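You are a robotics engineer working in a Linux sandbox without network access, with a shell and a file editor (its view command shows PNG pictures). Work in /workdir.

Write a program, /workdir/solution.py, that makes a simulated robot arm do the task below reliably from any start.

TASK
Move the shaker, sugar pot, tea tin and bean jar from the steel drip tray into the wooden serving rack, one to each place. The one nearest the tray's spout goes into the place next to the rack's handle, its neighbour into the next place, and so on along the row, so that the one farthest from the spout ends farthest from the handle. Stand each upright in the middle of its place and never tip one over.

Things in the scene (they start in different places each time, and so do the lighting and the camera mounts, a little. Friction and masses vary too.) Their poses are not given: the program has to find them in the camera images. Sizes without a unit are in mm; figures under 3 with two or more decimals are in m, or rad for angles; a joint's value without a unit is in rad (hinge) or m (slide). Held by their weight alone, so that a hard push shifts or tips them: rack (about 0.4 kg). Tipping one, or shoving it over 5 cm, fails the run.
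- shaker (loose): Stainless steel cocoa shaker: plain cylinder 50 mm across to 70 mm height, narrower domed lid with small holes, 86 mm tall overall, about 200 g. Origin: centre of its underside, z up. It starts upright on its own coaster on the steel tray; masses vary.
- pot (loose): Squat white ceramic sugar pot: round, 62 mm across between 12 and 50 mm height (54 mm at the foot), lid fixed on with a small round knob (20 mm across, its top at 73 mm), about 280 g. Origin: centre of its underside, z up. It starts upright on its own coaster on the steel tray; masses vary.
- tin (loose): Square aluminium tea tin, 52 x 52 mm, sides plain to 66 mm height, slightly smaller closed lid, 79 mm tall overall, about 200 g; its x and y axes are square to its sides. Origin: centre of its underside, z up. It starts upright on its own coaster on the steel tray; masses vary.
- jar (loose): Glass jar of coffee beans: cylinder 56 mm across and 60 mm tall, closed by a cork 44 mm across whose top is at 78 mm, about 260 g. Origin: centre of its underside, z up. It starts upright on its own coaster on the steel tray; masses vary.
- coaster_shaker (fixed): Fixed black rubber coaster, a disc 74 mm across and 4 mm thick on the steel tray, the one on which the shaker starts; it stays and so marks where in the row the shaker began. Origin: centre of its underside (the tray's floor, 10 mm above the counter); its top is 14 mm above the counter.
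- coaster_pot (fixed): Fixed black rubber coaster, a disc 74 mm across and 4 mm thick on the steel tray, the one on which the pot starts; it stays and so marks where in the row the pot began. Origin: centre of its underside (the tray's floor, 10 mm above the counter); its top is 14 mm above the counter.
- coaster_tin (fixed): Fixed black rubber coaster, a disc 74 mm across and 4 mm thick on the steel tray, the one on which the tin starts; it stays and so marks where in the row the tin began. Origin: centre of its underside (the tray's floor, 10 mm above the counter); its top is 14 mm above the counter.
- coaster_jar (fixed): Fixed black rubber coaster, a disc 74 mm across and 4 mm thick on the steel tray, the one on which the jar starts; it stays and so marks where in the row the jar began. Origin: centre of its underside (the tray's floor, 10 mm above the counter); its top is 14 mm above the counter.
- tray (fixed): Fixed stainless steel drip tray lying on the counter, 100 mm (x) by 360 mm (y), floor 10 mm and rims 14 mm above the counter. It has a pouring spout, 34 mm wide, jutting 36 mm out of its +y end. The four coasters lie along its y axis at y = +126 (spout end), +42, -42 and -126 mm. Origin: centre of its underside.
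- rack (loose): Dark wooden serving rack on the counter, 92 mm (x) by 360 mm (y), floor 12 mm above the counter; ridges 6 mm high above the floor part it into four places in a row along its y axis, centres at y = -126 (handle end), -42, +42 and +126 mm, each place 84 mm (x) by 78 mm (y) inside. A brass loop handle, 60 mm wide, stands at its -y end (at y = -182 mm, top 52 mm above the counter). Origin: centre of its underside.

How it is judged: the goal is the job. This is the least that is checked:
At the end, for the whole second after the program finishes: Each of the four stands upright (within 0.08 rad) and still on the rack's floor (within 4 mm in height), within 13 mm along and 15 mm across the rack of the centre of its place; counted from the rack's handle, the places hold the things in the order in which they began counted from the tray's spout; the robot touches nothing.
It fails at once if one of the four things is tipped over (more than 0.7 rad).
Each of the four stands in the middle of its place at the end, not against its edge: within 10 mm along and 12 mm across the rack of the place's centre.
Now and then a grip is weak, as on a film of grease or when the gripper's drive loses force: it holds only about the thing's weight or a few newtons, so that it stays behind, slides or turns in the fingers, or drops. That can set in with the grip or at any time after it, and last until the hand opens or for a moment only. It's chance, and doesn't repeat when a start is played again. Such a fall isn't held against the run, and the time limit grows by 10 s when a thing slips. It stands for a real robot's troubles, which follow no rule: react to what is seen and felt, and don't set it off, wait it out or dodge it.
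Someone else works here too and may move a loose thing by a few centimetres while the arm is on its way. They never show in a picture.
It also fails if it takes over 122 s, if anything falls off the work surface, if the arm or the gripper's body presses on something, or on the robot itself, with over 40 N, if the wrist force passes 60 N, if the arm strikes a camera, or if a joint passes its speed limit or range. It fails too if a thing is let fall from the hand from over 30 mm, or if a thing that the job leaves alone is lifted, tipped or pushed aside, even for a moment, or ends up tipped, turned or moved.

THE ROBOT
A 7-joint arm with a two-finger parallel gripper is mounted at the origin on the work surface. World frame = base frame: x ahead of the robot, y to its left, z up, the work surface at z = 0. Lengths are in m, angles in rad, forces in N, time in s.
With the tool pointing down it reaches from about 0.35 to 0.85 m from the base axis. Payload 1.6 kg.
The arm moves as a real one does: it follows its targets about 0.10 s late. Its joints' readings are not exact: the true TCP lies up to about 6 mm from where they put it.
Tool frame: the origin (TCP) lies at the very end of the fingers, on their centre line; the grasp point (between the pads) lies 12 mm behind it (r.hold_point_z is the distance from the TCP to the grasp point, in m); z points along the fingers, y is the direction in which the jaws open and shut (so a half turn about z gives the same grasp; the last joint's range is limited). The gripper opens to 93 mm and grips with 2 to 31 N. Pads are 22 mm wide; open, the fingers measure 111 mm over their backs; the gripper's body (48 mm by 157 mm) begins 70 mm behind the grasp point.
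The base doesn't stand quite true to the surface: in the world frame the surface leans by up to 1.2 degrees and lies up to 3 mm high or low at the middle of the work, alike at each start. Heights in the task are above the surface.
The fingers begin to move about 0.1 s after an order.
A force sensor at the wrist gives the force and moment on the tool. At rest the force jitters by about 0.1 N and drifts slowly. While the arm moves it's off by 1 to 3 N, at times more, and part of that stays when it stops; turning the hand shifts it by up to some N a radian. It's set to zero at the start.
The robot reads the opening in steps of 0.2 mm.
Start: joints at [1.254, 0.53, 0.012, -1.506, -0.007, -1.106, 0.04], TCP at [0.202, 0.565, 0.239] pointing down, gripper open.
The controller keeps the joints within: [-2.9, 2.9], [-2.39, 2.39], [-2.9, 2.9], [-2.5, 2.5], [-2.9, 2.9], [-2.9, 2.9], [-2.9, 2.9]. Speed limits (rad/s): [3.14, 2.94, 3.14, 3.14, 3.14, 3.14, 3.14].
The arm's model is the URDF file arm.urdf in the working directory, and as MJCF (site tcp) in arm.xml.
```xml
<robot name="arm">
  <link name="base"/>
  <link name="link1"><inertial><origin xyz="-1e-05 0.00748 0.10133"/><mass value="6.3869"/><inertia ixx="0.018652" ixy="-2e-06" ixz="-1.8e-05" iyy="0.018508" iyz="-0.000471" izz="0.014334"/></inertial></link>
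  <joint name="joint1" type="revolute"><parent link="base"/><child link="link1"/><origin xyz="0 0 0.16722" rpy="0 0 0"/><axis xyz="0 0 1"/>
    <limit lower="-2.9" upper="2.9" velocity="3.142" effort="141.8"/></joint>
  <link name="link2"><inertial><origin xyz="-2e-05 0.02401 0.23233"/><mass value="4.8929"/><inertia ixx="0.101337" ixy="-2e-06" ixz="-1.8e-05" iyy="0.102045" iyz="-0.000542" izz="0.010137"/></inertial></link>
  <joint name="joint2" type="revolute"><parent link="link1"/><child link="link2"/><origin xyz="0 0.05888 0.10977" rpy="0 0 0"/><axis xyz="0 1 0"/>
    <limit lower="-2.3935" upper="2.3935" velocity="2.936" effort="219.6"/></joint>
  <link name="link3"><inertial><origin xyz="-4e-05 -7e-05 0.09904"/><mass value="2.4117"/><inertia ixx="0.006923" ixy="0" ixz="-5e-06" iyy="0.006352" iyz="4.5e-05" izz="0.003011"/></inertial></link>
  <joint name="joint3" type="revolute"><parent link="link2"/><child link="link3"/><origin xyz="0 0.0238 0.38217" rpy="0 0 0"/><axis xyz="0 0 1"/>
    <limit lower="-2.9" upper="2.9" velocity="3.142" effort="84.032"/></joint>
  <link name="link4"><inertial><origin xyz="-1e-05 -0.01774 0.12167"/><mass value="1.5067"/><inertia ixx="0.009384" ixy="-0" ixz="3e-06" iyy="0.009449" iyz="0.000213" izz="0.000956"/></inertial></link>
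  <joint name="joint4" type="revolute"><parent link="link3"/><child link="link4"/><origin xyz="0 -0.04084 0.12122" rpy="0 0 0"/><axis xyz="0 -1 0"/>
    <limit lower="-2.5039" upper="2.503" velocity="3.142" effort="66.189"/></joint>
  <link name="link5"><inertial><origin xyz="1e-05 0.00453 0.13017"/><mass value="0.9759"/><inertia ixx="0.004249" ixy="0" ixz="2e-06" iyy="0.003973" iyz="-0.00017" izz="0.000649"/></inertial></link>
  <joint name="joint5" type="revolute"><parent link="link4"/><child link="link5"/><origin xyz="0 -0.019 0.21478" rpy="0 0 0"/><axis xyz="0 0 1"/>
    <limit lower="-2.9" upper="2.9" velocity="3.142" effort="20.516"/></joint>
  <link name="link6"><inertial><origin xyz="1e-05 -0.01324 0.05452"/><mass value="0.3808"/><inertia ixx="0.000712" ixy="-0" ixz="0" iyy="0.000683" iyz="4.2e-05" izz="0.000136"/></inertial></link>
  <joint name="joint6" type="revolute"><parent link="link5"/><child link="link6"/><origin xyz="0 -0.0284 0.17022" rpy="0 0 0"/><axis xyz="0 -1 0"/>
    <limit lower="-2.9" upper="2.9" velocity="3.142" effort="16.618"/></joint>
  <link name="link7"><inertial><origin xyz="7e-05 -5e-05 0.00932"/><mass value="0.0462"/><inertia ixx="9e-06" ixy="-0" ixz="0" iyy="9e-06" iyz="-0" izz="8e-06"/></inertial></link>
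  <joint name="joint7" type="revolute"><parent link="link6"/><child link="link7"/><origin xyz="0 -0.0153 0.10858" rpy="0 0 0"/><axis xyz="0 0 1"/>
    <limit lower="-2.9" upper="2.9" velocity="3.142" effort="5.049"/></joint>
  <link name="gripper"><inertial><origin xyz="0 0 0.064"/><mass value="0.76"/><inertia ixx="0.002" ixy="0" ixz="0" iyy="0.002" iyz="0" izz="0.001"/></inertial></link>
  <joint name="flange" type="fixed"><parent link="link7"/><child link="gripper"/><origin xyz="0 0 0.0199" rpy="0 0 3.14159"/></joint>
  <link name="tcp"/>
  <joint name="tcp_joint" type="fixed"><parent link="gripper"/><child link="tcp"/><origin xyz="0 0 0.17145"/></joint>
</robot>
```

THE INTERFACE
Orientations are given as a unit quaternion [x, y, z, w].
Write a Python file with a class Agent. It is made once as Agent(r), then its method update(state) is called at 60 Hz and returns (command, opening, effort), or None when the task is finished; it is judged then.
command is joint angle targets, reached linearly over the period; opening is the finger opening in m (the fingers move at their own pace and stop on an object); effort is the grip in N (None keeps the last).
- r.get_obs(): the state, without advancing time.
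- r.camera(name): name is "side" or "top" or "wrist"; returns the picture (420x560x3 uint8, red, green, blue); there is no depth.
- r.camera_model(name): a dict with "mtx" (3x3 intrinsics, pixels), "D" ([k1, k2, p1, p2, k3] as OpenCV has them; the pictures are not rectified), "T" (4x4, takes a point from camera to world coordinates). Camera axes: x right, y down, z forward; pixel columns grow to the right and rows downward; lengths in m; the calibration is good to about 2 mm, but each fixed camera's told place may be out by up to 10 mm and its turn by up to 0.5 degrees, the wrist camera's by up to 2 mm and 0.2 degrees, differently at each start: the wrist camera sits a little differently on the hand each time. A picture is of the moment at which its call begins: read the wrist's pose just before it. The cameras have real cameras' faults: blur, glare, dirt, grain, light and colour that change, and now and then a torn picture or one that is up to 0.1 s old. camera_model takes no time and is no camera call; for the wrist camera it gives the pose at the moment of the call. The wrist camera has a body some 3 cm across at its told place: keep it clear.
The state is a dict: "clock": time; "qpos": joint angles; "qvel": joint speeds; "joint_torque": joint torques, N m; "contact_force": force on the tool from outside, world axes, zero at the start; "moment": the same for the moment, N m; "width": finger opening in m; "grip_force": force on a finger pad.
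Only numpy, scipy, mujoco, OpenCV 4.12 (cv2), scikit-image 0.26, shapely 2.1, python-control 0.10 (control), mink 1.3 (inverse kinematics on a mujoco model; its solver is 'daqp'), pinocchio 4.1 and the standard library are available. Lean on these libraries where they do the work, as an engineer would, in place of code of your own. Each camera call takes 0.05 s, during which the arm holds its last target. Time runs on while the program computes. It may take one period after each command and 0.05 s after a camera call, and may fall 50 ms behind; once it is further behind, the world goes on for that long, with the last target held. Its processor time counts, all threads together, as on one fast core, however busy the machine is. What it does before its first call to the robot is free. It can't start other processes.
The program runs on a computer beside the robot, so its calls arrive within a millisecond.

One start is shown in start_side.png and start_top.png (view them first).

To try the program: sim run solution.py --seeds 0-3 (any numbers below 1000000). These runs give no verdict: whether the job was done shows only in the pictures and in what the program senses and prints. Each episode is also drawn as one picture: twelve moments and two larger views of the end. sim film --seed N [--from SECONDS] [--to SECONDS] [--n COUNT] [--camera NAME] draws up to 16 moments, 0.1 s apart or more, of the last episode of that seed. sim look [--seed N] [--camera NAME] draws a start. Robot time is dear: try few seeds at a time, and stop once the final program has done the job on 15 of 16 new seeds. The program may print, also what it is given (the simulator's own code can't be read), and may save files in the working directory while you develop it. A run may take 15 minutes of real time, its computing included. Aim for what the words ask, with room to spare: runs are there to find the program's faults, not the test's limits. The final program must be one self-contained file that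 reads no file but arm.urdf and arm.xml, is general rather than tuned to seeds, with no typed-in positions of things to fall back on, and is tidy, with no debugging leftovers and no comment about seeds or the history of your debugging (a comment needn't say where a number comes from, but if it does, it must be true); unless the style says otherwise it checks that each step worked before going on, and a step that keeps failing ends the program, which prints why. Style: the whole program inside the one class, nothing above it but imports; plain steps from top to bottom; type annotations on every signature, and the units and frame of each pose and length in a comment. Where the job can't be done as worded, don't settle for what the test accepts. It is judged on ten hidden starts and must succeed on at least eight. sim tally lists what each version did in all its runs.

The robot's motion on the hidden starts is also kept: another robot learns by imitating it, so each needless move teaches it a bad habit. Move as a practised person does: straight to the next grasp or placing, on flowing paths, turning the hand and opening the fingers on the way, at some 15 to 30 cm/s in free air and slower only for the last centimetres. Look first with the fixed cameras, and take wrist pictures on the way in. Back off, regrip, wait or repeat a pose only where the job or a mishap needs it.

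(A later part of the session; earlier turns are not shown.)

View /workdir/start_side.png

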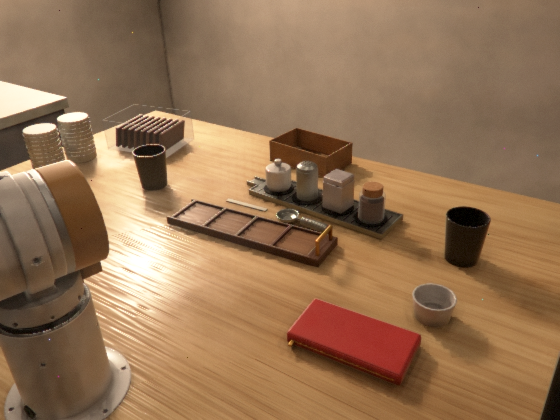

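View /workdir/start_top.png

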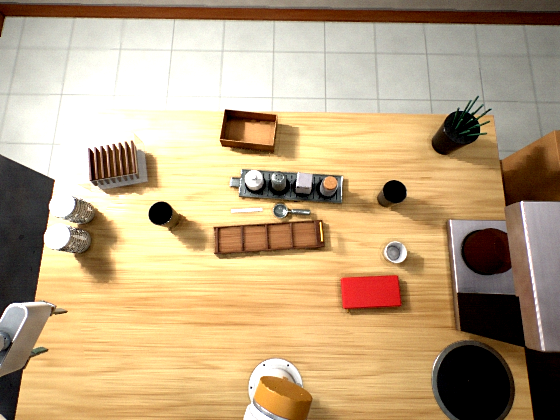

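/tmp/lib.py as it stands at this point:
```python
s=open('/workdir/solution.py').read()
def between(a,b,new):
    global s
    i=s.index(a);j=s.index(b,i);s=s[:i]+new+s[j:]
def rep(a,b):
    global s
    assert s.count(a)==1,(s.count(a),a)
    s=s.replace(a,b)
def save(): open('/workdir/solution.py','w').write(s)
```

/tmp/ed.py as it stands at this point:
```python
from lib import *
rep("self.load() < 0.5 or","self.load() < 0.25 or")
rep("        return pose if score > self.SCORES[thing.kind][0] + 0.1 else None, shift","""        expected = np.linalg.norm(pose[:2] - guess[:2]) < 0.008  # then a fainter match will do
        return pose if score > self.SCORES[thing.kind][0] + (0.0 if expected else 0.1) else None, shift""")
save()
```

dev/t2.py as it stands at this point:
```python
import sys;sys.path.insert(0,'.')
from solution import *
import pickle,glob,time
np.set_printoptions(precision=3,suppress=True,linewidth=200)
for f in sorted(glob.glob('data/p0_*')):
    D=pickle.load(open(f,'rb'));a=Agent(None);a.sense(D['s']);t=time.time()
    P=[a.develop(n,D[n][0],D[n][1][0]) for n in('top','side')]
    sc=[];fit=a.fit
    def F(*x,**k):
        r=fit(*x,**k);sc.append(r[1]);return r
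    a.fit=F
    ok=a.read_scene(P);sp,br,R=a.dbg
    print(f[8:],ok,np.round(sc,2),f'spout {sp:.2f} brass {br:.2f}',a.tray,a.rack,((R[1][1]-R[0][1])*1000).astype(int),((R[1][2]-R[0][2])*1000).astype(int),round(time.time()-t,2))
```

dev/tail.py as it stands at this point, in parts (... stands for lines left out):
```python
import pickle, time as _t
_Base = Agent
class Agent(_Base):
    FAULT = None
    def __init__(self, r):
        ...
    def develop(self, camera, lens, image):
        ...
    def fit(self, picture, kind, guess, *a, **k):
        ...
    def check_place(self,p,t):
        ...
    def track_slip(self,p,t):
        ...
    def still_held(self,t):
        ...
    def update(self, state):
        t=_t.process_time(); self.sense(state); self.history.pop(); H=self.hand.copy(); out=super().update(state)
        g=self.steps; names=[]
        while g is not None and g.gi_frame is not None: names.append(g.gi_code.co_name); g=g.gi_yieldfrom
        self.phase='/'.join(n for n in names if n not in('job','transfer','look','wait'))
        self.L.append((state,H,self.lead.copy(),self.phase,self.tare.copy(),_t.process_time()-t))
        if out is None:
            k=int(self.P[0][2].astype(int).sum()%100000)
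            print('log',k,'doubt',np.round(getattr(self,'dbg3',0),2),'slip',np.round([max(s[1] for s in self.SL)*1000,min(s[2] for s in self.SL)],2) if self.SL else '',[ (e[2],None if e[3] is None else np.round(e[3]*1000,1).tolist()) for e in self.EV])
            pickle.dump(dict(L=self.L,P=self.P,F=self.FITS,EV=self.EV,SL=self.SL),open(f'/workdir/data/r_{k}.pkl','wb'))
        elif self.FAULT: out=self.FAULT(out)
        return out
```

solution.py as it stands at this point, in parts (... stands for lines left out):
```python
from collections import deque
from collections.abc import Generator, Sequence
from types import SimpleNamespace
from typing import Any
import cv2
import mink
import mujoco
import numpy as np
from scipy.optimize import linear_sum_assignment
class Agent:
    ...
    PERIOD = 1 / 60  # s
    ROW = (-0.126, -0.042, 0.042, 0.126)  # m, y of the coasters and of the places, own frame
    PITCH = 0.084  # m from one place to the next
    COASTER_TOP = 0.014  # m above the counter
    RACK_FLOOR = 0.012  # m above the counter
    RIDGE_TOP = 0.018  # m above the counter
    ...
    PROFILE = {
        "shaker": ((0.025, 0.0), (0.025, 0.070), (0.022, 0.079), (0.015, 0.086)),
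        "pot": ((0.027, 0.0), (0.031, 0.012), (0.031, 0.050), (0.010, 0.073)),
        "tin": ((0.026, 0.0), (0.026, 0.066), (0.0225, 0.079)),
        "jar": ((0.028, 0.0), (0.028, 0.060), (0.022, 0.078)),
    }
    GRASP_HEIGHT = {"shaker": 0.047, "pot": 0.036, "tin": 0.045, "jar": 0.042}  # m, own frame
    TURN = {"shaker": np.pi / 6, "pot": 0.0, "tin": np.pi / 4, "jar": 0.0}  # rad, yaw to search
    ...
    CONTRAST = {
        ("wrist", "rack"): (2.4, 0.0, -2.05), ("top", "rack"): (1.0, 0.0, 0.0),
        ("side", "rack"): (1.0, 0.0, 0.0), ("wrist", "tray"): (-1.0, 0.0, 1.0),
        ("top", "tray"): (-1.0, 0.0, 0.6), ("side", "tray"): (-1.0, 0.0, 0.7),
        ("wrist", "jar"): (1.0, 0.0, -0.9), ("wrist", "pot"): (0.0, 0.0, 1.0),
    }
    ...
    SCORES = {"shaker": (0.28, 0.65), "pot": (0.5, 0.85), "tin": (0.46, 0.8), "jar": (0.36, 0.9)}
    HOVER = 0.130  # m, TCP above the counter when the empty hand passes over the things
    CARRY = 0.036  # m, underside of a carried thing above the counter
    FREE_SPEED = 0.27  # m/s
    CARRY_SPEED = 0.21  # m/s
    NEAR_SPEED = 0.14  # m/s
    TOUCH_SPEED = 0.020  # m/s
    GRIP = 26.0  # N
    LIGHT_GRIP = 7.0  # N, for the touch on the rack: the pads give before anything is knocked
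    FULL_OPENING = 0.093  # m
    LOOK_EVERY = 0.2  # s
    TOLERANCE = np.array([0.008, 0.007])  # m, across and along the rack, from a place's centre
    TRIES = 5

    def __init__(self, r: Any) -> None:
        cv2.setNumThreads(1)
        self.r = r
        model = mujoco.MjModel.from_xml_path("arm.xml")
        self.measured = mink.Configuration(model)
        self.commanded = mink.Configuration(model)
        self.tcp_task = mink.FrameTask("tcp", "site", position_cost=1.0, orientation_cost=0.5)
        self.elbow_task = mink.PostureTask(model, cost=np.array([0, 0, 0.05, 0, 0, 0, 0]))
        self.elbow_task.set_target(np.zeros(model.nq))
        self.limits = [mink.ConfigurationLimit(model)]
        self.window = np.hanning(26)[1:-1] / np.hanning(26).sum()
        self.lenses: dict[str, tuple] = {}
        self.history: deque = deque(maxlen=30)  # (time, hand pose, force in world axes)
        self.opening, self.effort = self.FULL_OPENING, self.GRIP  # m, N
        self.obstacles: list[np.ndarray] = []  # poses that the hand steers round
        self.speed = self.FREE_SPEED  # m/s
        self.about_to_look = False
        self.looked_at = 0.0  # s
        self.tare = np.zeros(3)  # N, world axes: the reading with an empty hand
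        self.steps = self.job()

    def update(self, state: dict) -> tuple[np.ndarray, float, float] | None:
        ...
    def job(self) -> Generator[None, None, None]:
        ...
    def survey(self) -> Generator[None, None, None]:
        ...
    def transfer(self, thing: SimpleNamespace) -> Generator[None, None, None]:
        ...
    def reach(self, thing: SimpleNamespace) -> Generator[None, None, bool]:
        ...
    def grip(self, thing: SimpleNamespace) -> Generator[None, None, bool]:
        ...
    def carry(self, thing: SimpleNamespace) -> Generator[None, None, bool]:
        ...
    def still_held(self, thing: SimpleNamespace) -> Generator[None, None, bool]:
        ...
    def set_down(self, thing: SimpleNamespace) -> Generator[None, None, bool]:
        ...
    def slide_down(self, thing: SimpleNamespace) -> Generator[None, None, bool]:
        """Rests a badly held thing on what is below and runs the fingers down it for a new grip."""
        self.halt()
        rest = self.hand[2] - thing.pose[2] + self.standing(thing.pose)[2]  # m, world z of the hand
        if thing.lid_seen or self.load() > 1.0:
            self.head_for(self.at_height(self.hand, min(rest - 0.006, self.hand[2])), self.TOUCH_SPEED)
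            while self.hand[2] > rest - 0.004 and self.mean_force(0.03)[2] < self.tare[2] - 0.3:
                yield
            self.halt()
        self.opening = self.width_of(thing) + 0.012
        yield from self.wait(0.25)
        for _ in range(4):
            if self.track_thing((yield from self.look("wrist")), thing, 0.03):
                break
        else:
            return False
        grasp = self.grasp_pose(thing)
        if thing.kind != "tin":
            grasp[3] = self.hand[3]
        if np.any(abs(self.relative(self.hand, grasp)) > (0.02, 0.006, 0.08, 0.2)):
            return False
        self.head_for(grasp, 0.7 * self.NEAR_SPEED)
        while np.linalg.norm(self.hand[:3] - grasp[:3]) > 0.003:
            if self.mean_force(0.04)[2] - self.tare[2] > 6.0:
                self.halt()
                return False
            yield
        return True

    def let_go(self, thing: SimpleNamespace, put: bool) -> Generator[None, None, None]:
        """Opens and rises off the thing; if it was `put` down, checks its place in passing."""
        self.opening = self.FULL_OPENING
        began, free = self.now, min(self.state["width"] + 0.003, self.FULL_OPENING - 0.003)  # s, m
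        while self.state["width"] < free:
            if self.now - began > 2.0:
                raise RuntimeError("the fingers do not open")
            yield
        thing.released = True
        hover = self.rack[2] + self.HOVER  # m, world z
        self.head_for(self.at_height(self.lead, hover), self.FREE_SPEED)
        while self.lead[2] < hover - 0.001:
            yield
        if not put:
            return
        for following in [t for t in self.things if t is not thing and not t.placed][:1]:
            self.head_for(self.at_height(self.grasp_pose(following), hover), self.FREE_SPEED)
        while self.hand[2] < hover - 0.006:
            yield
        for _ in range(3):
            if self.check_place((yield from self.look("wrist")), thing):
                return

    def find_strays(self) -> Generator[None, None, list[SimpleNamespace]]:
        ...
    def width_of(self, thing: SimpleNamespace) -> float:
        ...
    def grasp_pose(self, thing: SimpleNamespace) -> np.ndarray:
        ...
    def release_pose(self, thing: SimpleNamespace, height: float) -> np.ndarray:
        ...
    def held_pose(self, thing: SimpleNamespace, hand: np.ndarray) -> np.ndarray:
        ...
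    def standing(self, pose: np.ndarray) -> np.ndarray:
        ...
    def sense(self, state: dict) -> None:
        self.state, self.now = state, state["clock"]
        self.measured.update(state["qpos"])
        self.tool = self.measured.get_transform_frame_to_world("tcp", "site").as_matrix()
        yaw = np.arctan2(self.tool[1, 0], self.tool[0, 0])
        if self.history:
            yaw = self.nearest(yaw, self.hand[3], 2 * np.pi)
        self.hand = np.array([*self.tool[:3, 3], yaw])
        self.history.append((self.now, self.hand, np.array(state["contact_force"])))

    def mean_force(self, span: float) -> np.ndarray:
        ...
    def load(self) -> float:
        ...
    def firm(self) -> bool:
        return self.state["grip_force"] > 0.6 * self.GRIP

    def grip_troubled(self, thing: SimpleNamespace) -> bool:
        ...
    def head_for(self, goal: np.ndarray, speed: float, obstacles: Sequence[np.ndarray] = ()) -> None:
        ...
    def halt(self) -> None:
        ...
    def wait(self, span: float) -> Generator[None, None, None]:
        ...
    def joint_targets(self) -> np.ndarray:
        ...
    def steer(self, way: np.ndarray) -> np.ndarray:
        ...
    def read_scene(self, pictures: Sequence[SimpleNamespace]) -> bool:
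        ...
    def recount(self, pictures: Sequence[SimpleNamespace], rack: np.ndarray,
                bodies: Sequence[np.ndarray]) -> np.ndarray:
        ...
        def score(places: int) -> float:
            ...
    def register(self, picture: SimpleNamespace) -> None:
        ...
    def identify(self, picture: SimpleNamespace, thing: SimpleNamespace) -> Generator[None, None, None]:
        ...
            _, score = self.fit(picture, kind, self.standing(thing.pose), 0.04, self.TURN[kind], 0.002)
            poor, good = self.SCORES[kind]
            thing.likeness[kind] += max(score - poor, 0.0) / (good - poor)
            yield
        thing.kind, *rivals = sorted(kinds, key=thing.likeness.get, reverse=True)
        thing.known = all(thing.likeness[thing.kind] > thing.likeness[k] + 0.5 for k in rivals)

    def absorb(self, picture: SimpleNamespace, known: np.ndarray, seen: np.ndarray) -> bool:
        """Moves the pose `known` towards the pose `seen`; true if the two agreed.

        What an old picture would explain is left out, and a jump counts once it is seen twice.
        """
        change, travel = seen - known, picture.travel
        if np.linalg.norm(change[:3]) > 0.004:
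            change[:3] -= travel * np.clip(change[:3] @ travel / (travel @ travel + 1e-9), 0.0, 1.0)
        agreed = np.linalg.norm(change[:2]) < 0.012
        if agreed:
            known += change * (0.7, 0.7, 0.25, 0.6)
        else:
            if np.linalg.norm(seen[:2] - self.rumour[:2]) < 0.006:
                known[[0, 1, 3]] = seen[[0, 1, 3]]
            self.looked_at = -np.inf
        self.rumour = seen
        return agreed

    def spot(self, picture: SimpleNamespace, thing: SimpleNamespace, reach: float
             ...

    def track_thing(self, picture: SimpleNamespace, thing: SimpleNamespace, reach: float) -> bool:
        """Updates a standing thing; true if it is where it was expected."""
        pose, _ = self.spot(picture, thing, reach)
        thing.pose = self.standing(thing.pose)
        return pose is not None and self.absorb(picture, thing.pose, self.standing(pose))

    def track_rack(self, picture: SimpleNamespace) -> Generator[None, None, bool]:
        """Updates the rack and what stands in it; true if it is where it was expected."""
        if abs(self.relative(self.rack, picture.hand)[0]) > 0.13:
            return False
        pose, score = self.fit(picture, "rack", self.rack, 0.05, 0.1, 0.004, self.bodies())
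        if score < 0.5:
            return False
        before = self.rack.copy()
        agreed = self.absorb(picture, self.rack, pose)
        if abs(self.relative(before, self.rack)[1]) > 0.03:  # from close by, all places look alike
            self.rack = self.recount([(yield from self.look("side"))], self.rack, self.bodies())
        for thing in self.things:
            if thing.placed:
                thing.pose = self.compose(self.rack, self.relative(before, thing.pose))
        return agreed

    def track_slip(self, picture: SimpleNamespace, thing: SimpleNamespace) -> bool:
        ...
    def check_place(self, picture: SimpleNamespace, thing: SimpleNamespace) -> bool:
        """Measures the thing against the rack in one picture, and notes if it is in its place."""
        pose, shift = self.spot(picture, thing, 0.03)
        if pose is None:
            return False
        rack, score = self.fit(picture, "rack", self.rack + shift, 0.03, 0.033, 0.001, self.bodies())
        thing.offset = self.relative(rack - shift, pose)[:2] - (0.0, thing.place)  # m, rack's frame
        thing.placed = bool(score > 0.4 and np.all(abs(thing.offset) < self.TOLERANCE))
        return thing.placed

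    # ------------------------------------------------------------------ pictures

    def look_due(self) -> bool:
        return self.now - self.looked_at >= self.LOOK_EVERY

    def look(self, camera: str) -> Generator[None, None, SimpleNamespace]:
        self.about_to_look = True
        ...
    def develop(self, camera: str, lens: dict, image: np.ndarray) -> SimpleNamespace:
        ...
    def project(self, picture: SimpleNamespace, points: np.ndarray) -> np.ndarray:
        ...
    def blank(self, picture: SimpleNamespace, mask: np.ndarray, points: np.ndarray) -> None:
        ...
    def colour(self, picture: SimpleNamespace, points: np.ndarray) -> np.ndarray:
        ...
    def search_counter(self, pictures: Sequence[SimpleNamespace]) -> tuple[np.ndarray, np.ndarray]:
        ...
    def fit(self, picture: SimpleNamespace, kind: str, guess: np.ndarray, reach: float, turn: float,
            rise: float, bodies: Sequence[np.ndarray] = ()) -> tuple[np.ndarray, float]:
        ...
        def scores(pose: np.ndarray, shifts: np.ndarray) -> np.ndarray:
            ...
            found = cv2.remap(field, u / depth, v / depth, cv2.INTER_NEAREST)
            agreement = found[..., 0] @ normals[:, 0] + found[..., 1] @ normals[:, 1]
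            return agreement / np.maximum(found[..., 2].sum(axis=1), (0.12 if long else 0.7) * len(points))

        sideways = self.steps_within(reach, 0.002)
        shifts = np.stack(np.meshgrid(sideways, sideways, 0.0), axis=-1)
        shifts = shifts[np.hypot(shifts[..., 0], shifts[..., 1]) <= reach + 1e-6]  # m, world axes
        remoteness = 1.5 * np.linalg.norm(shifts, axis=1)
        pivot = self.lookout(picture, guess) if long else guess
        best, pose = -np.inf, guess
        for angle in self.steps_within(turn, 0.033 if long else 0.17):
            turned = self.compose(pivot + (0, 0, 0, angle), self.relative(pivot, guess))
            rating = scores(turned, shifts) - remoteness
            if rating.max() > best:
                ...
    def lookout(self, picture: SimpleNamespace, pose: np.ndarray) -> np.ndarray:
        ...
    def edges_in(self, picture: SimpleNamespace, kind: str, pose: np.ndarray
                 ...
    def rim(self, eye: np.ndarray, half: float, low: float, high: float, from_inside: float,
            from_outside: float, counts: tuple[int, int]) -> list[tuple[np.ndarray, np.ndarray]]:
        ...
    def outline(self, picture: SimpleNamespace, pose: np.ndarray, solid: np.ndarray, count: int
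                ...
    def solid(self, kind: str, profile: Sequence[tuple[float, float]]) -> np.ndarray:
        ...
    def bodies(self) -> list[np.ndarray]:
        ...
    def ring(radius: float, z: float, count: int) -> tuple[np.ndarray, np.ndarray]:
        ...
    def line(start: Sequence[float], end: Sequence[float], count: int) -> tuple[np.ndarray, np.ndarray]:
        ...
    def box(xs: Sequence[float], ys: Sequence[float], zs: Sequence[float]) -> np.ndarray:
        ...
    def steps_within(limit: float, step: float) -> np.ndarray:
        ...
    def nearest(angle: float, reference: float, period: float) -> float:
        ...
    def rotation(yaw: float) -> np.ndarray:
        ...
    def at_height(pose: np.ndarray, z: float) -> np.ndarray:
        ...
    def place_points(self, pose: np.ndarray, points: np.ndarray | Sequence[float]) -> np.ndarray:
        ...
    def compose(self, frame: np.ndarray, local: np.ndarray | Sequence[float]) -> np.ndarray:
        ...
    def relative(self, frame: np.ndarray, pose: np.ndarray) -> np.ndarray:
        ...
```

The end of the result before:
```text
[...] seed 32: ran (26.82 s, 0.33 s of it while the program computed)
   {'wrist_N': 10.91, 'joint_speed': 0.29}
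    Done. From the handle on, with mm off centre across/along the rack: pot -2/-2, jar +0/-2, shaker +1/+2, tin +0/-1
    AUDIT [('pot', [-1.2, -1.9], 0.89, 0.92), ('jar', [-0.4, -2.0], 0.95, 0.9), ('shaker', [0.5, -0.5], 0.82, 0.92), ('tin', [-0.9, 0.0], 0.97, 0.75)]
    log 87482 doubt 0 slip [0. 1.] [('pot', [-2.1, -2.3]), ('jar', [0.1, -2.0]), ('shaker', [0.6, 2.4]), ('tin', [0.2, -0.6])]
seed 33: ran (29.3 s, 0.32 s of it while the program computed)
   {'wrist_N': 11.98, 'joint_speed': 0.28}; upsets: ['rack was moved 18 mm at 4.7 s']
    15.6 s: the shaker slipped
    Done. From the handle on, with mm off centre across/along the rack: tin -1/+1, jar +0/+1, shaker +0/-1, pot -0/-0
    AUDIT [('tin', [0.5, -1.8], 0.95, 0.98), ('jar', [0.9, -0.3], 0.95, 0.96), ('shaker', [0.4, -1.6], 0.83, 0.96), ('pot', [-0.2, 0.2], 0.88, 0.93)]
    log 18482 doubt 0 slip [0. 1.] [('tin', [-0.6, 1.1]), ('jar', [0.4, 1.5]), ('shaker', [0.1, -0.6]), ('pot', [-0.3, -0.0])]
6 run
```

```bash
cd /workdir; python dev/show.py 83654 20 22.5 | cut -c1-130;  python dev/show.py 18482 12.8 17.5 >/dev/null; python - <<'E'
import pickle
print([(round(s[0],2),s[1].item()) for s in pickle.load(open('/workdir/data/r_18482.pkl','rb'))['SL'] if 13<s[0]<17.5])
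E
```

View /tmp/m.png

```text
59 20.02 carry      wrist rack   0.94 [465.4  48.8   1.3 -30.4] d [ 0.1  0.3  2.  -6.5] trav [-11.1  21.4  -0.2] 
60 20.25 set_down   wrist rack   0.89 [469.2  49.5   1.7  -9.2] d [ 3.8  0.8  1.8 18.5] trav [-19.2  14.1  -0.1] 
61 20.48 set_down   wrist rack   0.74 [470.1  49.3   0.3 -10.6] d [2.  0.1 0.  6. ] trav [-19.    6.5  -0.8] 
62 21.87 let_go     wrist tin    0.46 [472.1 179.1  12.3 -14.6] d [1.3 3.6 0.  1.5] trav [ 1.9  0.8 23.2] ('hand', array([    2.9,
62 21.87 let_go     wrist tin    0.86 [470.3 181.1  22.2  19. ] d [-1.2  5.2  0.6 35.2] trav [ 1.9  0.8 23.2] ('hand', array([    
62 21.87 let_go     wrist tin    0.87 [469.3 184.8  30.3 -17.6] d [-3.   8.6 -0.6 -1.4] trav [ 1.9  0.8 23.2] ('hand', array([    
62 21.87 let_go     wrist rack   0.19 [499.1  49.7   9.6   3.7] d [28.9  0.  -0.  16.8] trav [ 1.9  0.8 23.2] 
63 21.93 let_go     wrist tin    0.53 [472.2 178.7  12.3  -9. ] d [ 1.4  3.2 -0.   7.1] trav [ 0.7  0.3 12.8] ('hand', array([    
63 21.93 let_go     wrist tin    0.75 [467.9 178.3  17.4 -38.7] d [ -3.2   2.7  -0.  -22.6] trav [ 0.7  0.3 12.8] ('hand', array([
63 21.93 let_go     wrist tin    0.87 [469.8 180.8  22.9  27.4] d [-1.6  5.1  0.4 43.6] trav [ 0.7  0.3 12.8] ('hand', array([    
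63 21.93 let_go     wrist rack   0.19 [498.1  50.   10.5  -0.6] d [28.2  0.5  0.  12.4] trav [ 0.7  0.3 12.8] 
64 22.00 let_go     wrist tin    0.49 [472.1 179.3  12.3 -19.8] d [ 1.4  3.8 -0.  -3.7] trav [-0.9 -0.4  0.6] ('hand', array([    
64 22.00 let_go     wrist rack   0.29 [465.7  48.8   0.3 -13. ] d [-3.7 -0.5  0.   0. ] trav [-0.9 -0.4  0.6] 
65 22.23 reach      wrist tin    0.46 [472.1 178.6  12.3 -26.3] d [  1.3   3.   -0.  -10.1] trav [-0.2 -0.1 -0.8] ('hand', array([
65 22.23 reach      wrist tin    0.70 [469.8 178.7  12.3 -46.5] d [ -1.9   1.1   0.  -24.3] trav [-0.2 -0.1 -0.8] ('hand', array([
65 22.23 reach      wrist rack   0.44 [466.5  48.5   0.2  -8.7] d [-2.9 -0.8 -0.1  4.3] trav [-0.2 -0.1 -0.8] 
66 22.30 find_strays side rack   0.63 [463.3  39.6   0.3 -13. ] d [-6.2 -9.7 -0.  -0. ] trav [0. 0. 0.] 
66 22.30 find_strays side pot    0.34 [462.9 -79.8  12.3 -13. ] d [ 1.3  6.6 -0.  -0. ] trav [0. 0. 0.] ('hand', array([ -255.1,  
66 22.30 find_strays side shaker 0.46 [459.6  -0.6  12.3 -13. ] d [-3.1  1.7 -0.   0. ] trav [0. 0. 0.] ('hand', array([ -176.1,  
66 22.30 find_strays side jar    0.42 [454.7  76.4  12.3 -13. ] d [-9.1 -5.2  0.  -0. ] trav [0. 0. 0.] ('hand', array([  -99.1,  
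67 22.38 find_strays top rack   0.38 [462.8  68.    0.3 -13. ] d [-6.7 18.7 -0.  -0. ] trav [0.1 0.  0.4] 
67 22.38 find_strays top pot    0.94 [459.4 -60.4  12.3 -13. ] d [-1.7 -2.4 -0.  -0. ] trav [0.1 0.  0.4] ('hand', array([ -235.8,
67 22.38 find_strays top shaker 0.57 [461.3  33.1  12.3 -13. ] d [-0.9  7.1  0.   0. ] trav [0.1 0.  0.4] ('hand', array([ -142.3,
67 22.38 find_strays top jar    0.68 [461.7 111.4  12.3 -13. ] d [-1.6  1.4  0.  -0. ] trav [0.1 0.  0.4] ('hand', array([  -64. ,
[(13.34, 0.0), (13.57, 0.0), (15.96, 0.0), (16.19, 0.0), (16.43, 0.0), (16.66, 0.0), (16.89, 0.0), (17.12, 0.0), (17.36, 0.0)]
```

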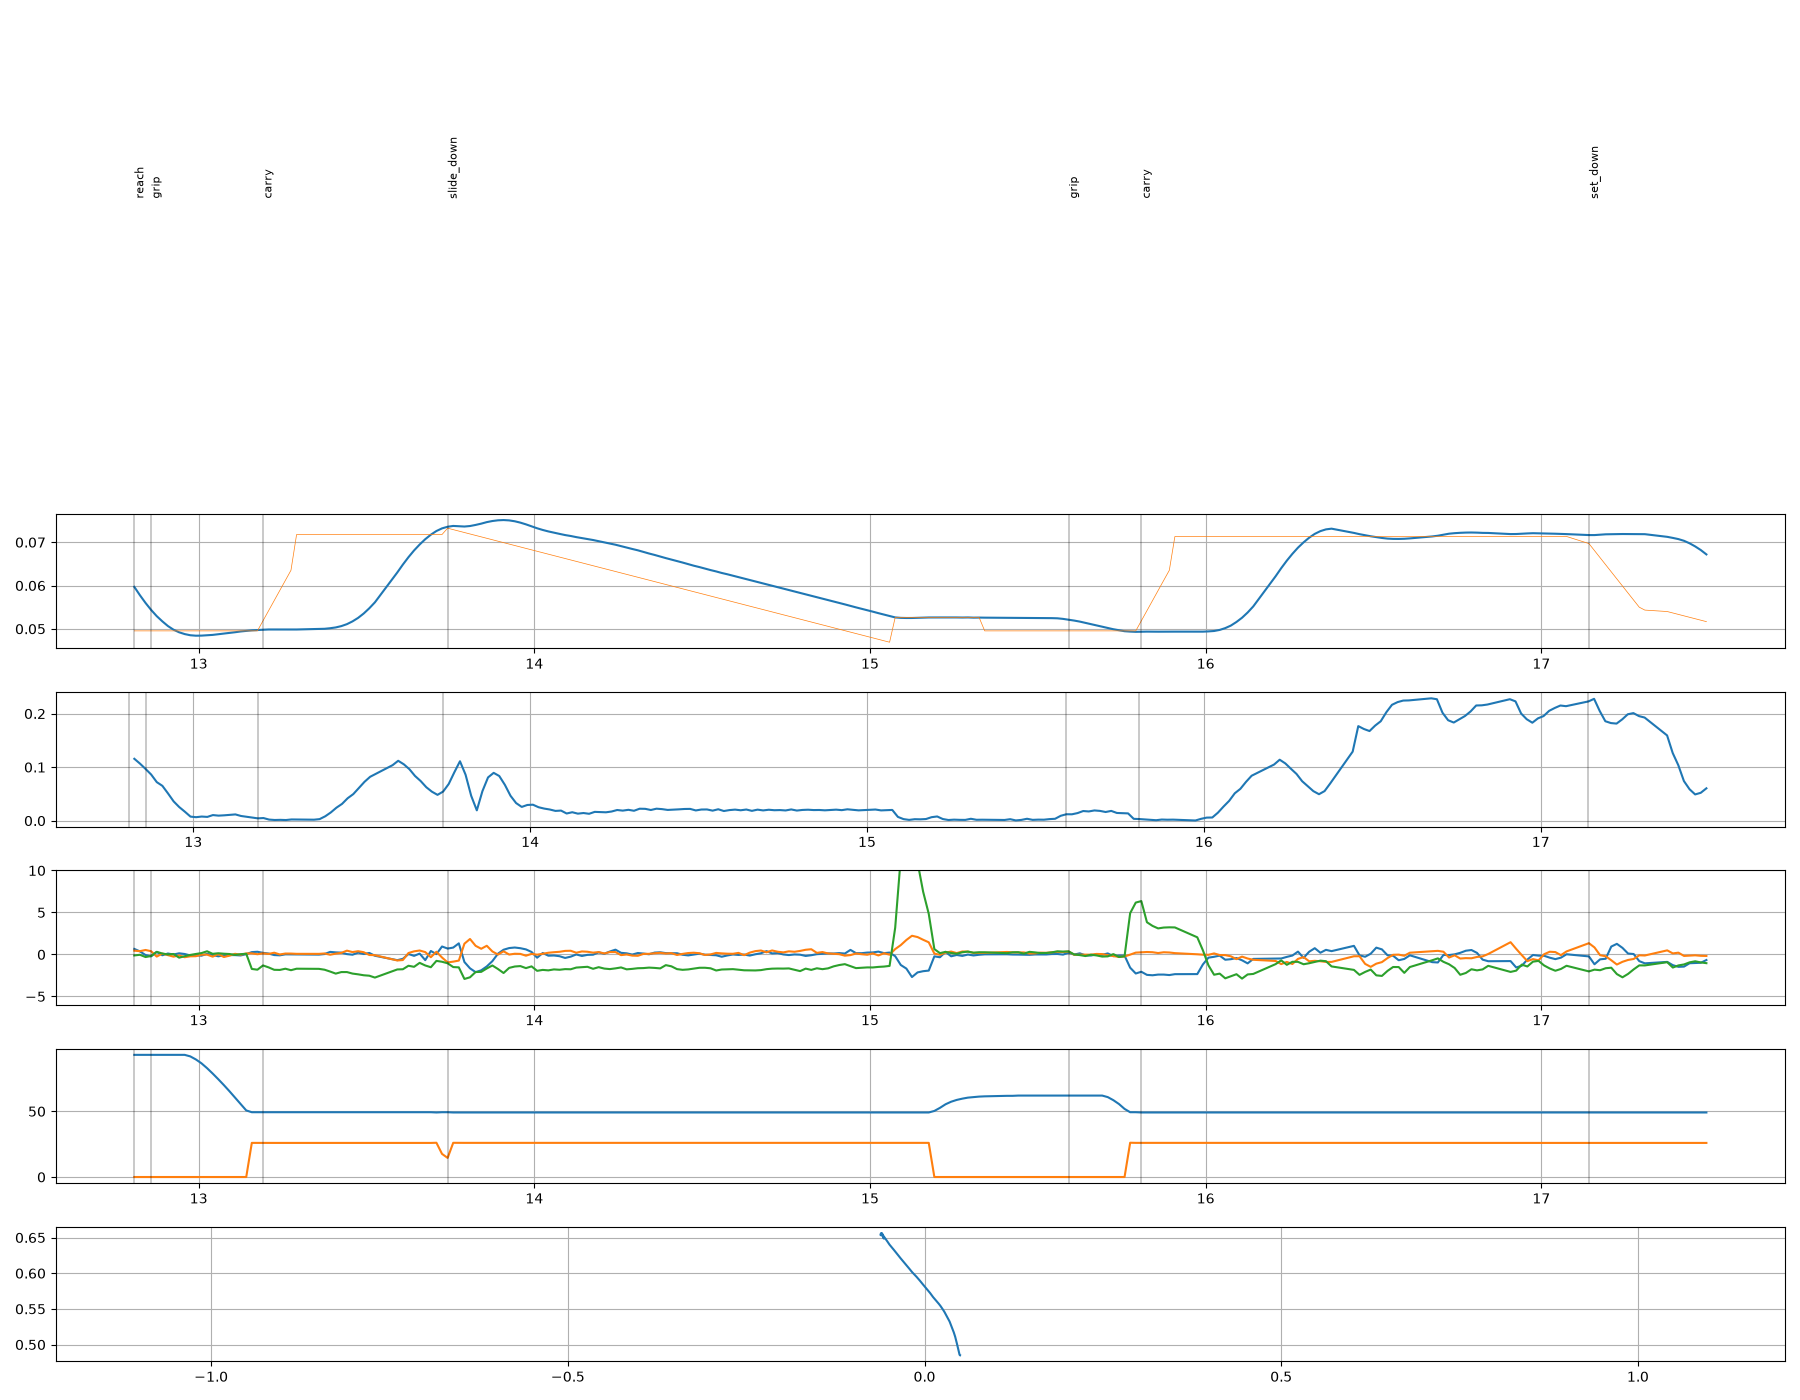

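```bash
cd /workdir; cat > /tmp/ed.py <<'E'
from lib import *
between("    def spot","    def track_rack",'''    def spot(self, picture: SimpleNamespace, thing: SimpleNamespace, reach: float) -> np.ndarray | None:
        """The pose of a standing thing, if it is seen within `reach` m of where it should be."""
        guess = self.standing(thing.pose)
        pose, score = self.fit(picture, thing.kind, guess, reach, self.TURN[thing.kind],
                               0.002 + abs(picture.travel[2]) / 8)
        expected = np.linalg.norm(pose[:2] - guess[:2]) < 0.008  # then a fainter match will do
        return pose if score > self.SCORES[thing.kind][0] + (0.0 if expected else 0.1) else None

    def track_thing(self, picture: SimpleNamespace, thing: SimpleNamespace, reach: float) -> bool:
        """Updates a standing thing; true if it is where it was expected."""
        pose = self.spot(picture, thing, reach)
        thing.pose = self.standing(thing.pose)
        return pose is not None and self.absorb(picture, thing.pose, self.standing(pose))

''')
between("    def absorb","        agreed =",'''    def staleness(self, picture: SimpleNamespace, change: np.ndarray) -> np.ndarray:
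        """The part of a change of pose (world axes) that an old picture would explain."""
        travel = picture.travel
        return np.append(travel * np.clip(change[:3] @ travel / (travel @ travel + 1e-9), 0, 1), 0.0)

    def absorb(self, picture: SimpleNamespace, known: np.ndarray, seen: np.ndarray) -> bool:
        """Moves the pose `known` towards the pose `seen`; true if the two agreed.

        What an old picture would explain is left out, and a jump counts once it is seen twice.
        """
        change = seen - known
        if np.linalg.norm(change[:3]) > 0.004:
            change -= self.staleness(picture, change)
''')
between("        pose, shift = self.spot(picture, thing, 0.03)","    # ------------------------------------------------------------------ pictures",'''        pose = self.spot(picture, thing, 0.035)
        if pose is None:
            return False
        expected = self.rack + self.staleness(picture, pose - self.standing(thing.pose))
        rack, score = self.fit(picture, "rack", expected, 0.014, 0.033, 0.002, self.bodies())
        rack = rack if score > 0.4 else expected  # the things can hide nearly all of it
        thing.offset = self.relative(rack, pose)[:2] - (0.0, thing.place)  # m, rack's own frame
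        thing.placed = bool(np.all(abs(thing.offset) < self.TOLERANCE))
        return thing.placed

''')
rep("hover - 0.006","hover - 0.002");rep("np.array([0.008, 0.007])","np.array([0.009, 0.008])")
rep("remoteness = 1.5 * np.linalg.norm(shifts, axis=1)",'remoteness = (3.0 if kind == "rack" else 1.5) * np.linalg.norm(shifts, axis=1)')
rep('return self.state["grip_force"] > 0.6 * self.GRIP','return max(self.pad_forces) > 0.6 * self.GRIP')
rep('''        self.history.append((self.now''','''        self.pad_forces.append(state["grip_force"])
        self.history.append((self.now''')
rep('''        self.opening, self.effort = self.FULL_OPENING''','''        self.pad_forces: deque = deque(maxlen=6)  # N, the latest readings
        self.opening, self.effort = self.FULL_OPENING''')
rep("self.at_height(self.hand, min(rest - 0.006, self.hand[2])), self.TOUCH_SPEED)","self.at_height(self.hand, min(rest - 0.006, self.hand[2])), self.TOUCH_SPEED)")
rep("            while self.hand[2] > rest - 0.004 and self.mean_force(0.03)[2] < self.tare[2] - 0.3:\n","            while self.hand[2] > rest - 0.004 and self.mean_force(0.03)[2] < self.tare[2] - 0.3:\n                self.effort = self.LIGHT_GRIP if self.hand[2] < rest + 0.010 else self.GRIP\n")
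save()
E
python /tmp/ed.py; python dev/t2.py | cut -c1-20 | grep -c True; sed -i 's/self.sense(state); self.history.pop();/self.sense(state); self.history.pop(); self.pad_forces.pop();/' dev/tail.py; sed -n 1,420p solution.py; awk 'length>105' solution.py
```

```text
0
from collections import deque
from collections.abc import Generator, Sequence
from types import SimpleNamespace
from typing import Any

import cv2
import mink
import mujoco
import numpy as np
from scipy.optimize import linear_sum_assignment


class Agent:
    """Moves four things from the drip tray into the serving rack, spout end to handle end.

    Lengths are in m, angles in rad, forces in N, times in s. A "pose" is [x, y, z, yaw] in the
    world frame: for a thing, the tray or the rack it is the centre of the underside; for the hand,
    which always points down, it is the TCP and the heading of the tool's x axis. "Own frame" is
    the frame that such a pose defines, z up. Steps are generators that yield once a period.
    """

    PERIOD = 1 / 60  # s
    ROW = (-0.126, -0.042, 0.042, 0.126)  # m, y of the coasters and of the places, own frame
    PITCH = 0.084  # m from one place to the next
    COASTER_TOP = 0.014  # m above the counter
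    RACK_FLOOR = 0.012  # m above the counter
    RIDGE_TOP = 0.018  # m above the counter
    # Outline of each thing from foot to top: (half width, height) in m, own frame.
    PROFILE = {
        "shaker": ((0.025, 0.0), (0.025, 0.070), (0.022, 0.079), (0.015, 0.086)),
        "pot": ((0.027, 0.0), (0.031, 0.012), (0.031, 0.050), (0.010, 0.073)),
        "tin": ((0.026, 0.0), (0.026, 0.066), (0.0225, 0.079)),
        "jar": ((0.028, 0.0), (0.028, 0.060), (0.022, 0.078)),
    }
    GRASP_HEIGHT = {"shaker": 0.047, "pot": 0.036, "tin": 0.045, "jar": 0.042}  # m, own frame
    TURN = {"shaker": np.pi / 6, "pot": 0.0, "tin": np.pi / 4, "jar": 0.0}  # rad, yaw to search
    # Weights on log(red, green, blue) in which a model's inside is brighter than its outside.
    CONTRAST = {
        ("wrist", "rack"): (2.4, 0.0, -2.05), ("top", "rack"): (1.0, 0.0, 0.0),
        ("side", "rack"): (1.0, 0.0, 0.0), ("wrist", "tray"): (-1.0, 0.0, 1.0),
        ("top", "tray"): (-1.0, 0.0, 0.6), ("side", "tray"): (-1.0, 0.0, 0.7),
        ("wrist", "jar"): (1.0, 0.0, -0.9), ("wrist", "pot"): (0.0, 0.0, 1.0),
    }
    # Usual edge scores of each model in a wrist picture: on the wrong thing, on the right thing.
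    SCORES = {"shaker": (0.28, 0.65), "pot": (0.5, 0.85), "tin": (0.46, 0.8), "jar": (0.36, 0.9)}

    HOVER = 0.130  # m, TCP above the counter when the empty hand passes over the things
    CARRY = 0.036  # m, underside of a carried thing above the counter
    FREE_SPEED = 0.27  # m/s
    CARRY_SPEED = 0.21  # m/s
    NEAR_SPEED = 0.14  # m/s
    TOUCH_SPEED = 0.020  # m/s
    GRIP = 26.0  # N
    LIGHT_GRIP = 7.0  # N, for the touch on the rack: the pads give before anything is knocked
    FULL_OPENING = 0.093  # m
    LOOK_EVERY = 0.2  # s
    TOLERANCE = np.array([0.009, 0.008])  # m, across and along the rack, from a place's centre
    TRIES = 5

    def __init__(self, r: Any) -> None:
        cv2.setNumThreads(1)
        self.r = r
        model = mujoco.MjModel.from_xml_path("arm.xml")
        self.measured = mink.Configuration(model)
        self.commanded = mink.Configuration(model)
        self.tcp_task = mink.FrameTask("tcp", "site", position_cost=1.0, orientation_cost=0.5)
        self.elbow_task = mink.PostureTask(model, cost=np.array([0, 0, 0.05, 0, 0, 0, 0]))
        self.elbow_task.set_target(np.zeros(model.nq))
        self.limits = [mink.ConfigurationLimit(model)]
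        self.window = np.hanning(26)[1:-1] / np.hanning(26).sum()
        self.lenses: dict[str, tuple] = {}
        self.history: deque = deque(maxlen=30)  # (time, hand pose, force in world axes)
        self.pad_forces: deque = deque(maxlen=6)  # N, the latest readings
        self.opening, self.effort = self.FULL_OPENING, self.GRIP  # m, N
        self.obstacles: list[np.ndarray] = []  # poses that the hand steers round
        self.speed = self.FREE_SPEED  # m/s
        self.about_to_look = False
        self.looked_at = 0.0  # s
        self.tare = np.zeros(3)  # N, world axes: the reading with an empty hand
        self.steps = self.job()

    def update(self, state: dict) -> tuple[np.ndarray, float, float] | None:
        self.sense(state)
        try:
            next(self.steps)
        except StopIteration:
            return None
        except RuntimeError as reason:
            print(f"Stopped at {self.now:.1f} s: {reason}")
            return None
        return self.joint_targets(), self.opening, self.effort

    # ------------------------------------------------------------------ the job

    def job(self) -> Generator[None, None, None]:
        self.commanded.update(self.state["qpos"])
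        self.halt()
        yield from self.survey()
        for thing in self.things:
            yield from self.transfer(thing)
        for thing in (yield from self.find_strays()):
            print(f"{self.now:.1f} s: the {thing.kind} seems to have left its place")
            thing.placed = False
            yield from self.transfer(thing)
        while np.linalg.norm(self.hand[:3] - self.goal[:3]) > 0.003:
            yield
        print("Done. From the handle on, with mm off centre across/along the rack: " + ", ".join(
            f"{t.kind} {1000 * t.offset[0]:+.0f}/{1000 * t.offset[1]:+.0f}" for t in self.things))

    def survey(self) -> Generator[None, None, None]:
        """Finds the tray, the rack and the order of the things with the fixed cameras."""
        for _ in range(self.TRIES):
            top = yield from self.look("top")
            side = yield from self.look("side")
            if self.read_scene((top, side)):
                return
        raise RuntimeError("the tray and the rack were not found by the fixed cameras")

    def transfer(self, thing: SimpleNamespace) -> Generator[None, None, None]:
        """Brings one thing to its place, taking it up again after a mishap."""
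        in_fingers = False
        for _ in range(self.TRIES):
            reached = in_fingers or (yield from self.reach(thing))
            if thing.placed:
                return
            in_fingers = put = False
            if not reached:
                trouble = "was in the way of the fingers"
            elif not (yield from self.grip(thing)):
                trouble = "was not gripped firmly"
                in_fingers = thing.known and (yield from self.slide_down(thing))
            elif not (put := (yield from self.carry(thing)) and (yield from self.set_down(thing))):
                trouble = "slipped"
                in_fingers = yield from self.slide_down(thing)
            else:
                trouble = "was not seen in the middle of its place"
            if not in_fingers:
                yield from self.let_go(thing, put)
                if thing.placed:
                    return
            print(f"{self.now:.1f} s: the {thing.kind} {trouble}")
        raise RuntimeError(f"after {self.TRIES} tries the {thing.kind} {trouble}")

    def reach(self, thing: SimpleNamespace) -> Generator[None, None, bool]:
        """Flies over the thing and comes down round it, correcting the aim by wrist pictures."""
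        self.opening = self.FULL_OPENING
        sure = descending = False
        misses = 0
        while True:
            grasp = self.grasp_pose(thing)
            hover = self.rack[2] + self.HOVER  # m, world z
            aside = np.linalg.norm(grasp[:2] - self.lead[:2])  # m
            descending = aside < 0.012 if descending else sure and aside < 0.004
            if descending:
                self.head_for(grasp, self.NEAR_SPEED)
            elif self.lead[2] < hover - 0.012:
                self.head_for(self.at_height(self.lead, hover), self.FREE_SPEED)
            else:
                speed = self.FREE_SPEED if sure or aside > 0.05 else self.NEAR_SPEED  # m/s
                self.head_for(self.at_height(grasp, hover), speed)
            away, above = np.linalg.norm(self.hand[:2] - grasp[:2]), self.hand[2] - grasp[2]  # m
            if descending and above < 0.006:
                return True
            if descending and self.mean_force(0.04)[2] - self.mean_force(0.5)[2] > 5.0:
                self.halt()
                return False
            if self.look_due() and away < 0.14 and above > 0.02:
                picture = yield from self.look("wrist")
                if not self.registered and thing is self.things[0]:
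                    self.register(picture)
                if not thing.known:
                    yield from self.identify(picture, thing)
                sure = thing.known and self.track_thing(picture, thing, 0.045 + 0.004 * misses)
                misses = 0 if sure else misses + (away < 0.02)
                if misses > 15:
                    raise RuntimeError(f"the {thing.kind} is not to be seen standing upright")
                if sure and thing.released and self.check_place(picture, thing):
                    return True
            else:
                yield

    def grip(self, thing: SimpleNamespace) -> Generator[None, None, bool]:
        """Closes the fingers; true if they press firmly at the thing's width."""
        self.opening, self.effort = self.width_of(thing) - 0.012, self.GRIP
        began, widths = self.now, deque(maxlen=3)
        while self.now - began < 1.5:
            yield
            widths.append(self.state["width"])
            if len(widths) == 1 or widths[-1] > self.width_of(thing) + 0.008:  # still empty, at rest
                self.tare = self.mean_force(0.1)
            if (self.firm() or self.now - began > 0.6) and np.ptp(widths) < 0.0005:
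                break
        thing.released = False
        thing.gripped_width = self.state["width"]  # m
        thing.in_hand = self.relative(self.hand, thing.pose) * (1, 0, 1, 1)  # pose, hand's own frame
        thing.level = self.rack[2]  # m, world z of the counter as it was known at the grip
        thing.slid, thing.lid = 0.0, None  # m down the fingers, and how its top looks in the hand
        thing.lid_seen = False
        if abs(thing.gripped_width - self.width_of(thing)) > 0.004:  # it may be another kind
            thing.known, thing.likeness = False, dict.fromkeys(self.PROFILE, 0.0)
        return thing.known and self.firm()

    def carry(self, thing: SimpleNamespace) -> Generator[None, None, bool]:
        """Lifts the thing a little and takes it low, round the others, to above its place."""
        start = self.hand.copy()
        self.head_for(self.at_height(self.lead, self.release_pose(thing, self.CARRY)[2]),
                      self.NEAR_SPEED)
        if lifting := thing.lid is None:
            yield from self.wait(0.08)
            self.track_slip((yield from self.look("wrist")), thing)
            while self.hand[2] - start[2] < (0.003 if self.load() > 1.2 else 0.010):
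                yield
        sure, misses = False, 0
        while True:
            above = self.release_pose(thing, self.CARRY)
            if self.lead[2] < above[2] - 0.006:
                self.head_for(self.at_height(self.lead, above[2]), self.NEAR_SPEED)
            else:
                others = [t.pose for t in self.things if t is not thing]
                self.head_for(above, self.CARRY_SPEED, others)
            thing.pose = self.held_pose(thing, self.hand)
            if np.linalg.norm(self.hand[:2] - start[:2]) < 0.015 and (
                    thing.slid > 0.005 or lifting and not self.firm()):
                return False
            if self.grip_troubled(thing):
                if not (yield from self.still_held(thing)):
                    return False
            elif sure and np.linalg.norm(above[:2] - self.lead[:2]) < 0.002:
                return True
            elif self.look_due():
                picture = yield from self.look("wrist")
                if not self.track_slip(picture, thing) and not (yield from self.still_held(thing)):
                    return False
                away = np.linalg.norm(above[:2] - self.hand[:2])  # m
                sure = (yield from self.track_rack(picture)) and away < 0.12
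                misses = 0 if sure else misses + (away < 0.01)
                if misses > 15:
                    raise RuntimeError("the rack is not to be seen under the hand")
            else:
                yield

    def still_held(self, thing: SimpleNamespace) -> Generator[None, None, bool]:
        """Stops after a sign of slipping; true if the thing still hangs well in the fingers."""
        self.halt()
        yield from self.wait(0.35)
        self.track_slip((yield from self.look("wrist")), thing)
        thing.pose = self.held_pose(thing, self.hand)
        thing.gripped_width = self.state["width"]
        if abs(thing.gripped_width - self.width_of(thing)) > 0.004 or thing.slid > 0.022:
            return False
        if thing.lid_seen and thing.slid < 0.006:  # it is seen to hang, so the force zero has drifted
            self.tare[2] += max(1.5 - self.load(), 0.0)
        return self.load() > 1.0

    def set_down(self, thing: SimpleNamespace) -> Generator[None, None, bool]:
        """Lowers the thing into its place until the wrist feels the rack take its weight."""
        hanging = self.mean_force(0.4)[2]  # N, world z
        while True:
            floor = self.release_pose(thing, self.RACK_FLOOR)
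            gap = self.hand[2] - floor[2]  # m
            moved = np.linalg.norm(floor[:2] - self.lead[:2]) > 0.010
            self.effort = self.LIGHT_GRIP if gap < 0.014 and not moved else self.GRIP
            if moved:
                if not (yield from self.carry(thing)):
                    return False
            elif self.lead[2] > floor[2] + 0.0071:
                self.head_for(self.at_height(floor, floor[2] + 0.007), 0.7 * self.NEAR_SPEED)
            else:
                self.head_for(self.at_height(floor, floor[2] - 0.030), self.TOUCH_SPEED)
            thing.pose = self.held_pose(thing, self.hand)
            if gap > 0.014:
                hanging = self.mean_force(0.4)[2]
                if self.grip_troubled(thing) and not (yield from self.still_held(thing)):
                    return False
            elif self.mean_force(0.03)[2] > max(hanging + 1.8, self.tare[2] - 0.3) or gap < -0.020:
                self.halt()
                return True
            if self.look_due() and gap > 0.014:
                picture = yield from self.look("wrist")
                self.track_slip(picture, thing)
                yield from self.track_rack(picture)
            else:
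                yield

    def slide_down(self, thing: SimpleNamespace) -> Generator[None, None, bool]:
        """Rests a badly held thing on what is below and runs the fingers down it for a new grip."""
        self.halt()
        rest = self.hand[2] - thing.pose[2] + self.standing(thing.pose)[2]  # m, world z of the hand
        if thing.lid_seen or self.load() > 1.0:
            self.head_for(self.at_height(self.hand, min(rest - 0.006, self.hand[2])), self.TOUCH_SPEED)
            while self.hand[2] > rest - 0.004 and self.mean_force(0.03)[2] < self.tare[2] - 0.3:
                self.effort = self.LIGHT_GRIP if self.hand[2] < rest + 0.010 else self.GRIP
                yield
            self.halt()
        self.opening = self.width_of(thing) + 0.012
        yield from self.wait(0.25)
        for _ in range(4):
            if self.track_thing((yield from self.look("wrist")), thing, 0.03):
                break
        else:
            return False
        grasp = self.grasp_pose(thing)
        if thing.kind != "tin":
            grasp[3] = self.hand[3]
        if np.any(abs(self.relative(self.hand, grasp)) > (0.02, 0.006, 0.08, 0.2)):
            return False
        self.head_for(grasp, 0.7 * self.NEAR_SPEED)
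        while np.linalg.norm(self.hand[:3] - grasp[:3]) > 0.003:
            if self.mean_force(0.04)[2] - self.tare[2] > 6.0:
                self.halt()
                return False
            yield
        return True

    def let_go(self, thing: SimpleNamespace, put: bool) -> Generator[None, None, None]:
        """Opens and rises off the thing; if it was `put` down, checks its place in passing."""
        self.opening = self.FULL_OPENING
        began, free = self.now, min(self.state["width"] + 0.003, self.FULL_OPENING - 0.003)  # s, m
        while self.state["width"] < free:
            if self.now - began > 2.0:
                raise RuntimeError("the fingers do not open")
            yield
        thing.released = True
        hover = self.rack[2] + self.HOVER  # m, world z
        self.head_for(self.at_height(self.lead, hover), self.FREE_SPEED)
        while self.lead[2] < hover - 0.001:
            yield
        if not put:
            return
        for following in [t for t in self.things if t is not thing and not t.placed][:1]:
            self.head_for(self.at_height(self.grasp_pose(following), hover), self.FREE_SPEED)
        while self.hand[2] < hover - 0.002:
            yield
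        for _ in range(3):
            if self.check_place((yield from self.look("wrist")), thing):
                return

    def find_strays(self) -> Generator[None, None, list[SimpleNamespace]]:
        """The things that the fixed cameras show clearly better off their places than in them."""
        things = self.things[:-1]  # the last one is under the hand and has just been checked
        doubt = np.zeros(len(things))
        for camera in ("side", "top"):
            picture = yield from self.look(camera)
            rack, _ = self.fit(picture, "rack", self.rack, 0.04, 0.0, 0.0, self.bodies())
            places = [self.compose(rack, (0.0, t.place, self.RACK_FLOOR, 0.0)) for t in things]
            best = [self.fit(picture, t.kind, p, 0.036, 0.0, 0.0) for t, p in zip(things, places)]
            error = np.median([pose - p for (pose, _), p in zip(best, places)], axis=0)  # the camera's
            yield
            for i, (thing, place, (pose, score)) in enumerate(zip(things, places, best)):
                if np.linalg.norm((pose - place - error)[:2]) > 0.010:
                    doubt[i] += score - self.fit(picture, thing.kind, place + error, 0.002, 0.0, 0.0)[1]
        return [t for t, d in zip(things, doubt) if d > 0.28]

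    # ------------------------------------------------------------------ where the hand belongs

    def width_of(self, thing: SimpleNamespace) -> float:
        return 2 * max(half for half, _ in self.PROFILE[thing.kind])  # m

    def grasp_pose(self, thing: SimpleNamespace) -> np.ndarray:
        """Hand pose that grips the thing with the jaws across its row."""
        row = min(self.tray, self.rack, key=lambda p: abs(self.relative(p, thing.pose)[0]))
        yaw = self.nearest(row[3] + np.pi / 2, self.lead[3], np.pi)
        if thing.kind == "tin":
            yaw = self.nearest(thing.pose[3], yaw, np.pi / 2)
        height = self.GRASP_HEIGHT[thing.kind] - self.r.hold_point_z  # m, own frame
        return np.array([*thing.pose[:2], self.standing(thing.pose)[2] + height, yaw])

    def release_pose(self, thing: SimpleNamespace, height: float) -> np.ndarray:
        """Hand pose that holds the thing over its place, `height` m above the counter."""
        centre = self.compose(self.rack, (0.0, thing.place, 0.0, np.pi / 2))
        centre[3] = self.nearest(centre[3], self.lead[3], np.pi)
        centre[2] = thing.level + height + thing.slid
        return self.compose(centre, (*-thing.in_hand[:3], 0.0))

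    def held_pose(self, thing: SimpleNamespace, hand: np.ndarray) -> np.ndarray:
        """The pose of the held thing when the hand is at the pose `hand`."""
        return self.compose(hand, thing.in_hand - (0.0, 0.0, thing.slid, 0.0))

    def standing(self, pose: np.ndarray) -> np.ndarray:
        """The pose brought down on to the tray, the rack or the counter, whichever is below."""
        for base, height in ((self.tray, self.COASTER_TOP), (self.rack, self.RACK_FLOOR)):
            if np.all(abs(self.relative(base, pose)[:2]) < (0.055, 0.185)):
                return self.at_height(pose, self.rack[2] + height)
        return self.at_height(pose, self.rack[2])

    # ------------------------------------------------------------------ feeling

    def sense(self, state: dict) -> None:
        self.state, self.now = state, state["clock"]
        self.measured.update(state["qpos"])
        self.tool = self.measured.get_transform_frame_to_world("tcp", "site").as_matrix()
        yaw = np.arctan2(self.tool[1, 0], self.tool[0, 0])
        if self.history:
            yaw = self.nearest(yaw, self.hand[3], 2 * np.pi)
        self.hand = np.array([*self.tool[:3, 3], yaw])
        self.pad_forces.append(state["grip_force"])
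        self.history.append((self.now, self.hand, np.array(state["contact_force"])))

    def mean_force(self, span: float) -> np.ndarray:
        """Wrist force in N, world axes, over the last `span` s."""
        return np.mean([force for time, _, force in self.history if time >= self.now - span], axis=0)

    def load(self) -> float:
        """Weight in N that hangs on the hand."""
        return self.tare[2] - self.mean_force(0.12)[2]

    def firm(self) -> bool:
        return max(self.pad_forces) > 0.6 * self.GRIP

    def grip_troubled(self, thing: SimpleNamespace) -> bool:
        dragging = np.linalg.norm(self.mean_force(0.06)[:2] - self.tare[:2]) > 5.0
        return dragging or self.load() < 0.25 or abs(self.state["width"] - thing.gripped_width) > 0.002

    # ------------------------------------------------------------------ moving

    def head_for(self, goal: np.ndarray, speed: float, obstacles: Sequence[np.ndarray] = ()) -> None:
        """Sends the hand to a pose at `speed` m/s, round the things at the poses `obstacles`."""
        self.goal, self.speed, self.obstacles = goal, speed, list(obstacles)

    def halt(self) -> None:
        patch = self.box(np.arange(-0.012, self.width_of(thing) / 2 + 0.003, 0.001), self.steps_within(0.014, 0.002), (top,))
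            return agreement / np.maximum(found[..., 2].sum(axis=1), (0.12 if long else 0.7) * len(points))
Traceback (most recent call last):
  File "/workdir/dev/t2.py", line 12, in <module>
    ok=a.read_scene(P);sp,br,R=a.dbg
                               ^^^^^
AttributeError: 'Agent' object has no attribute 'dbg'
```

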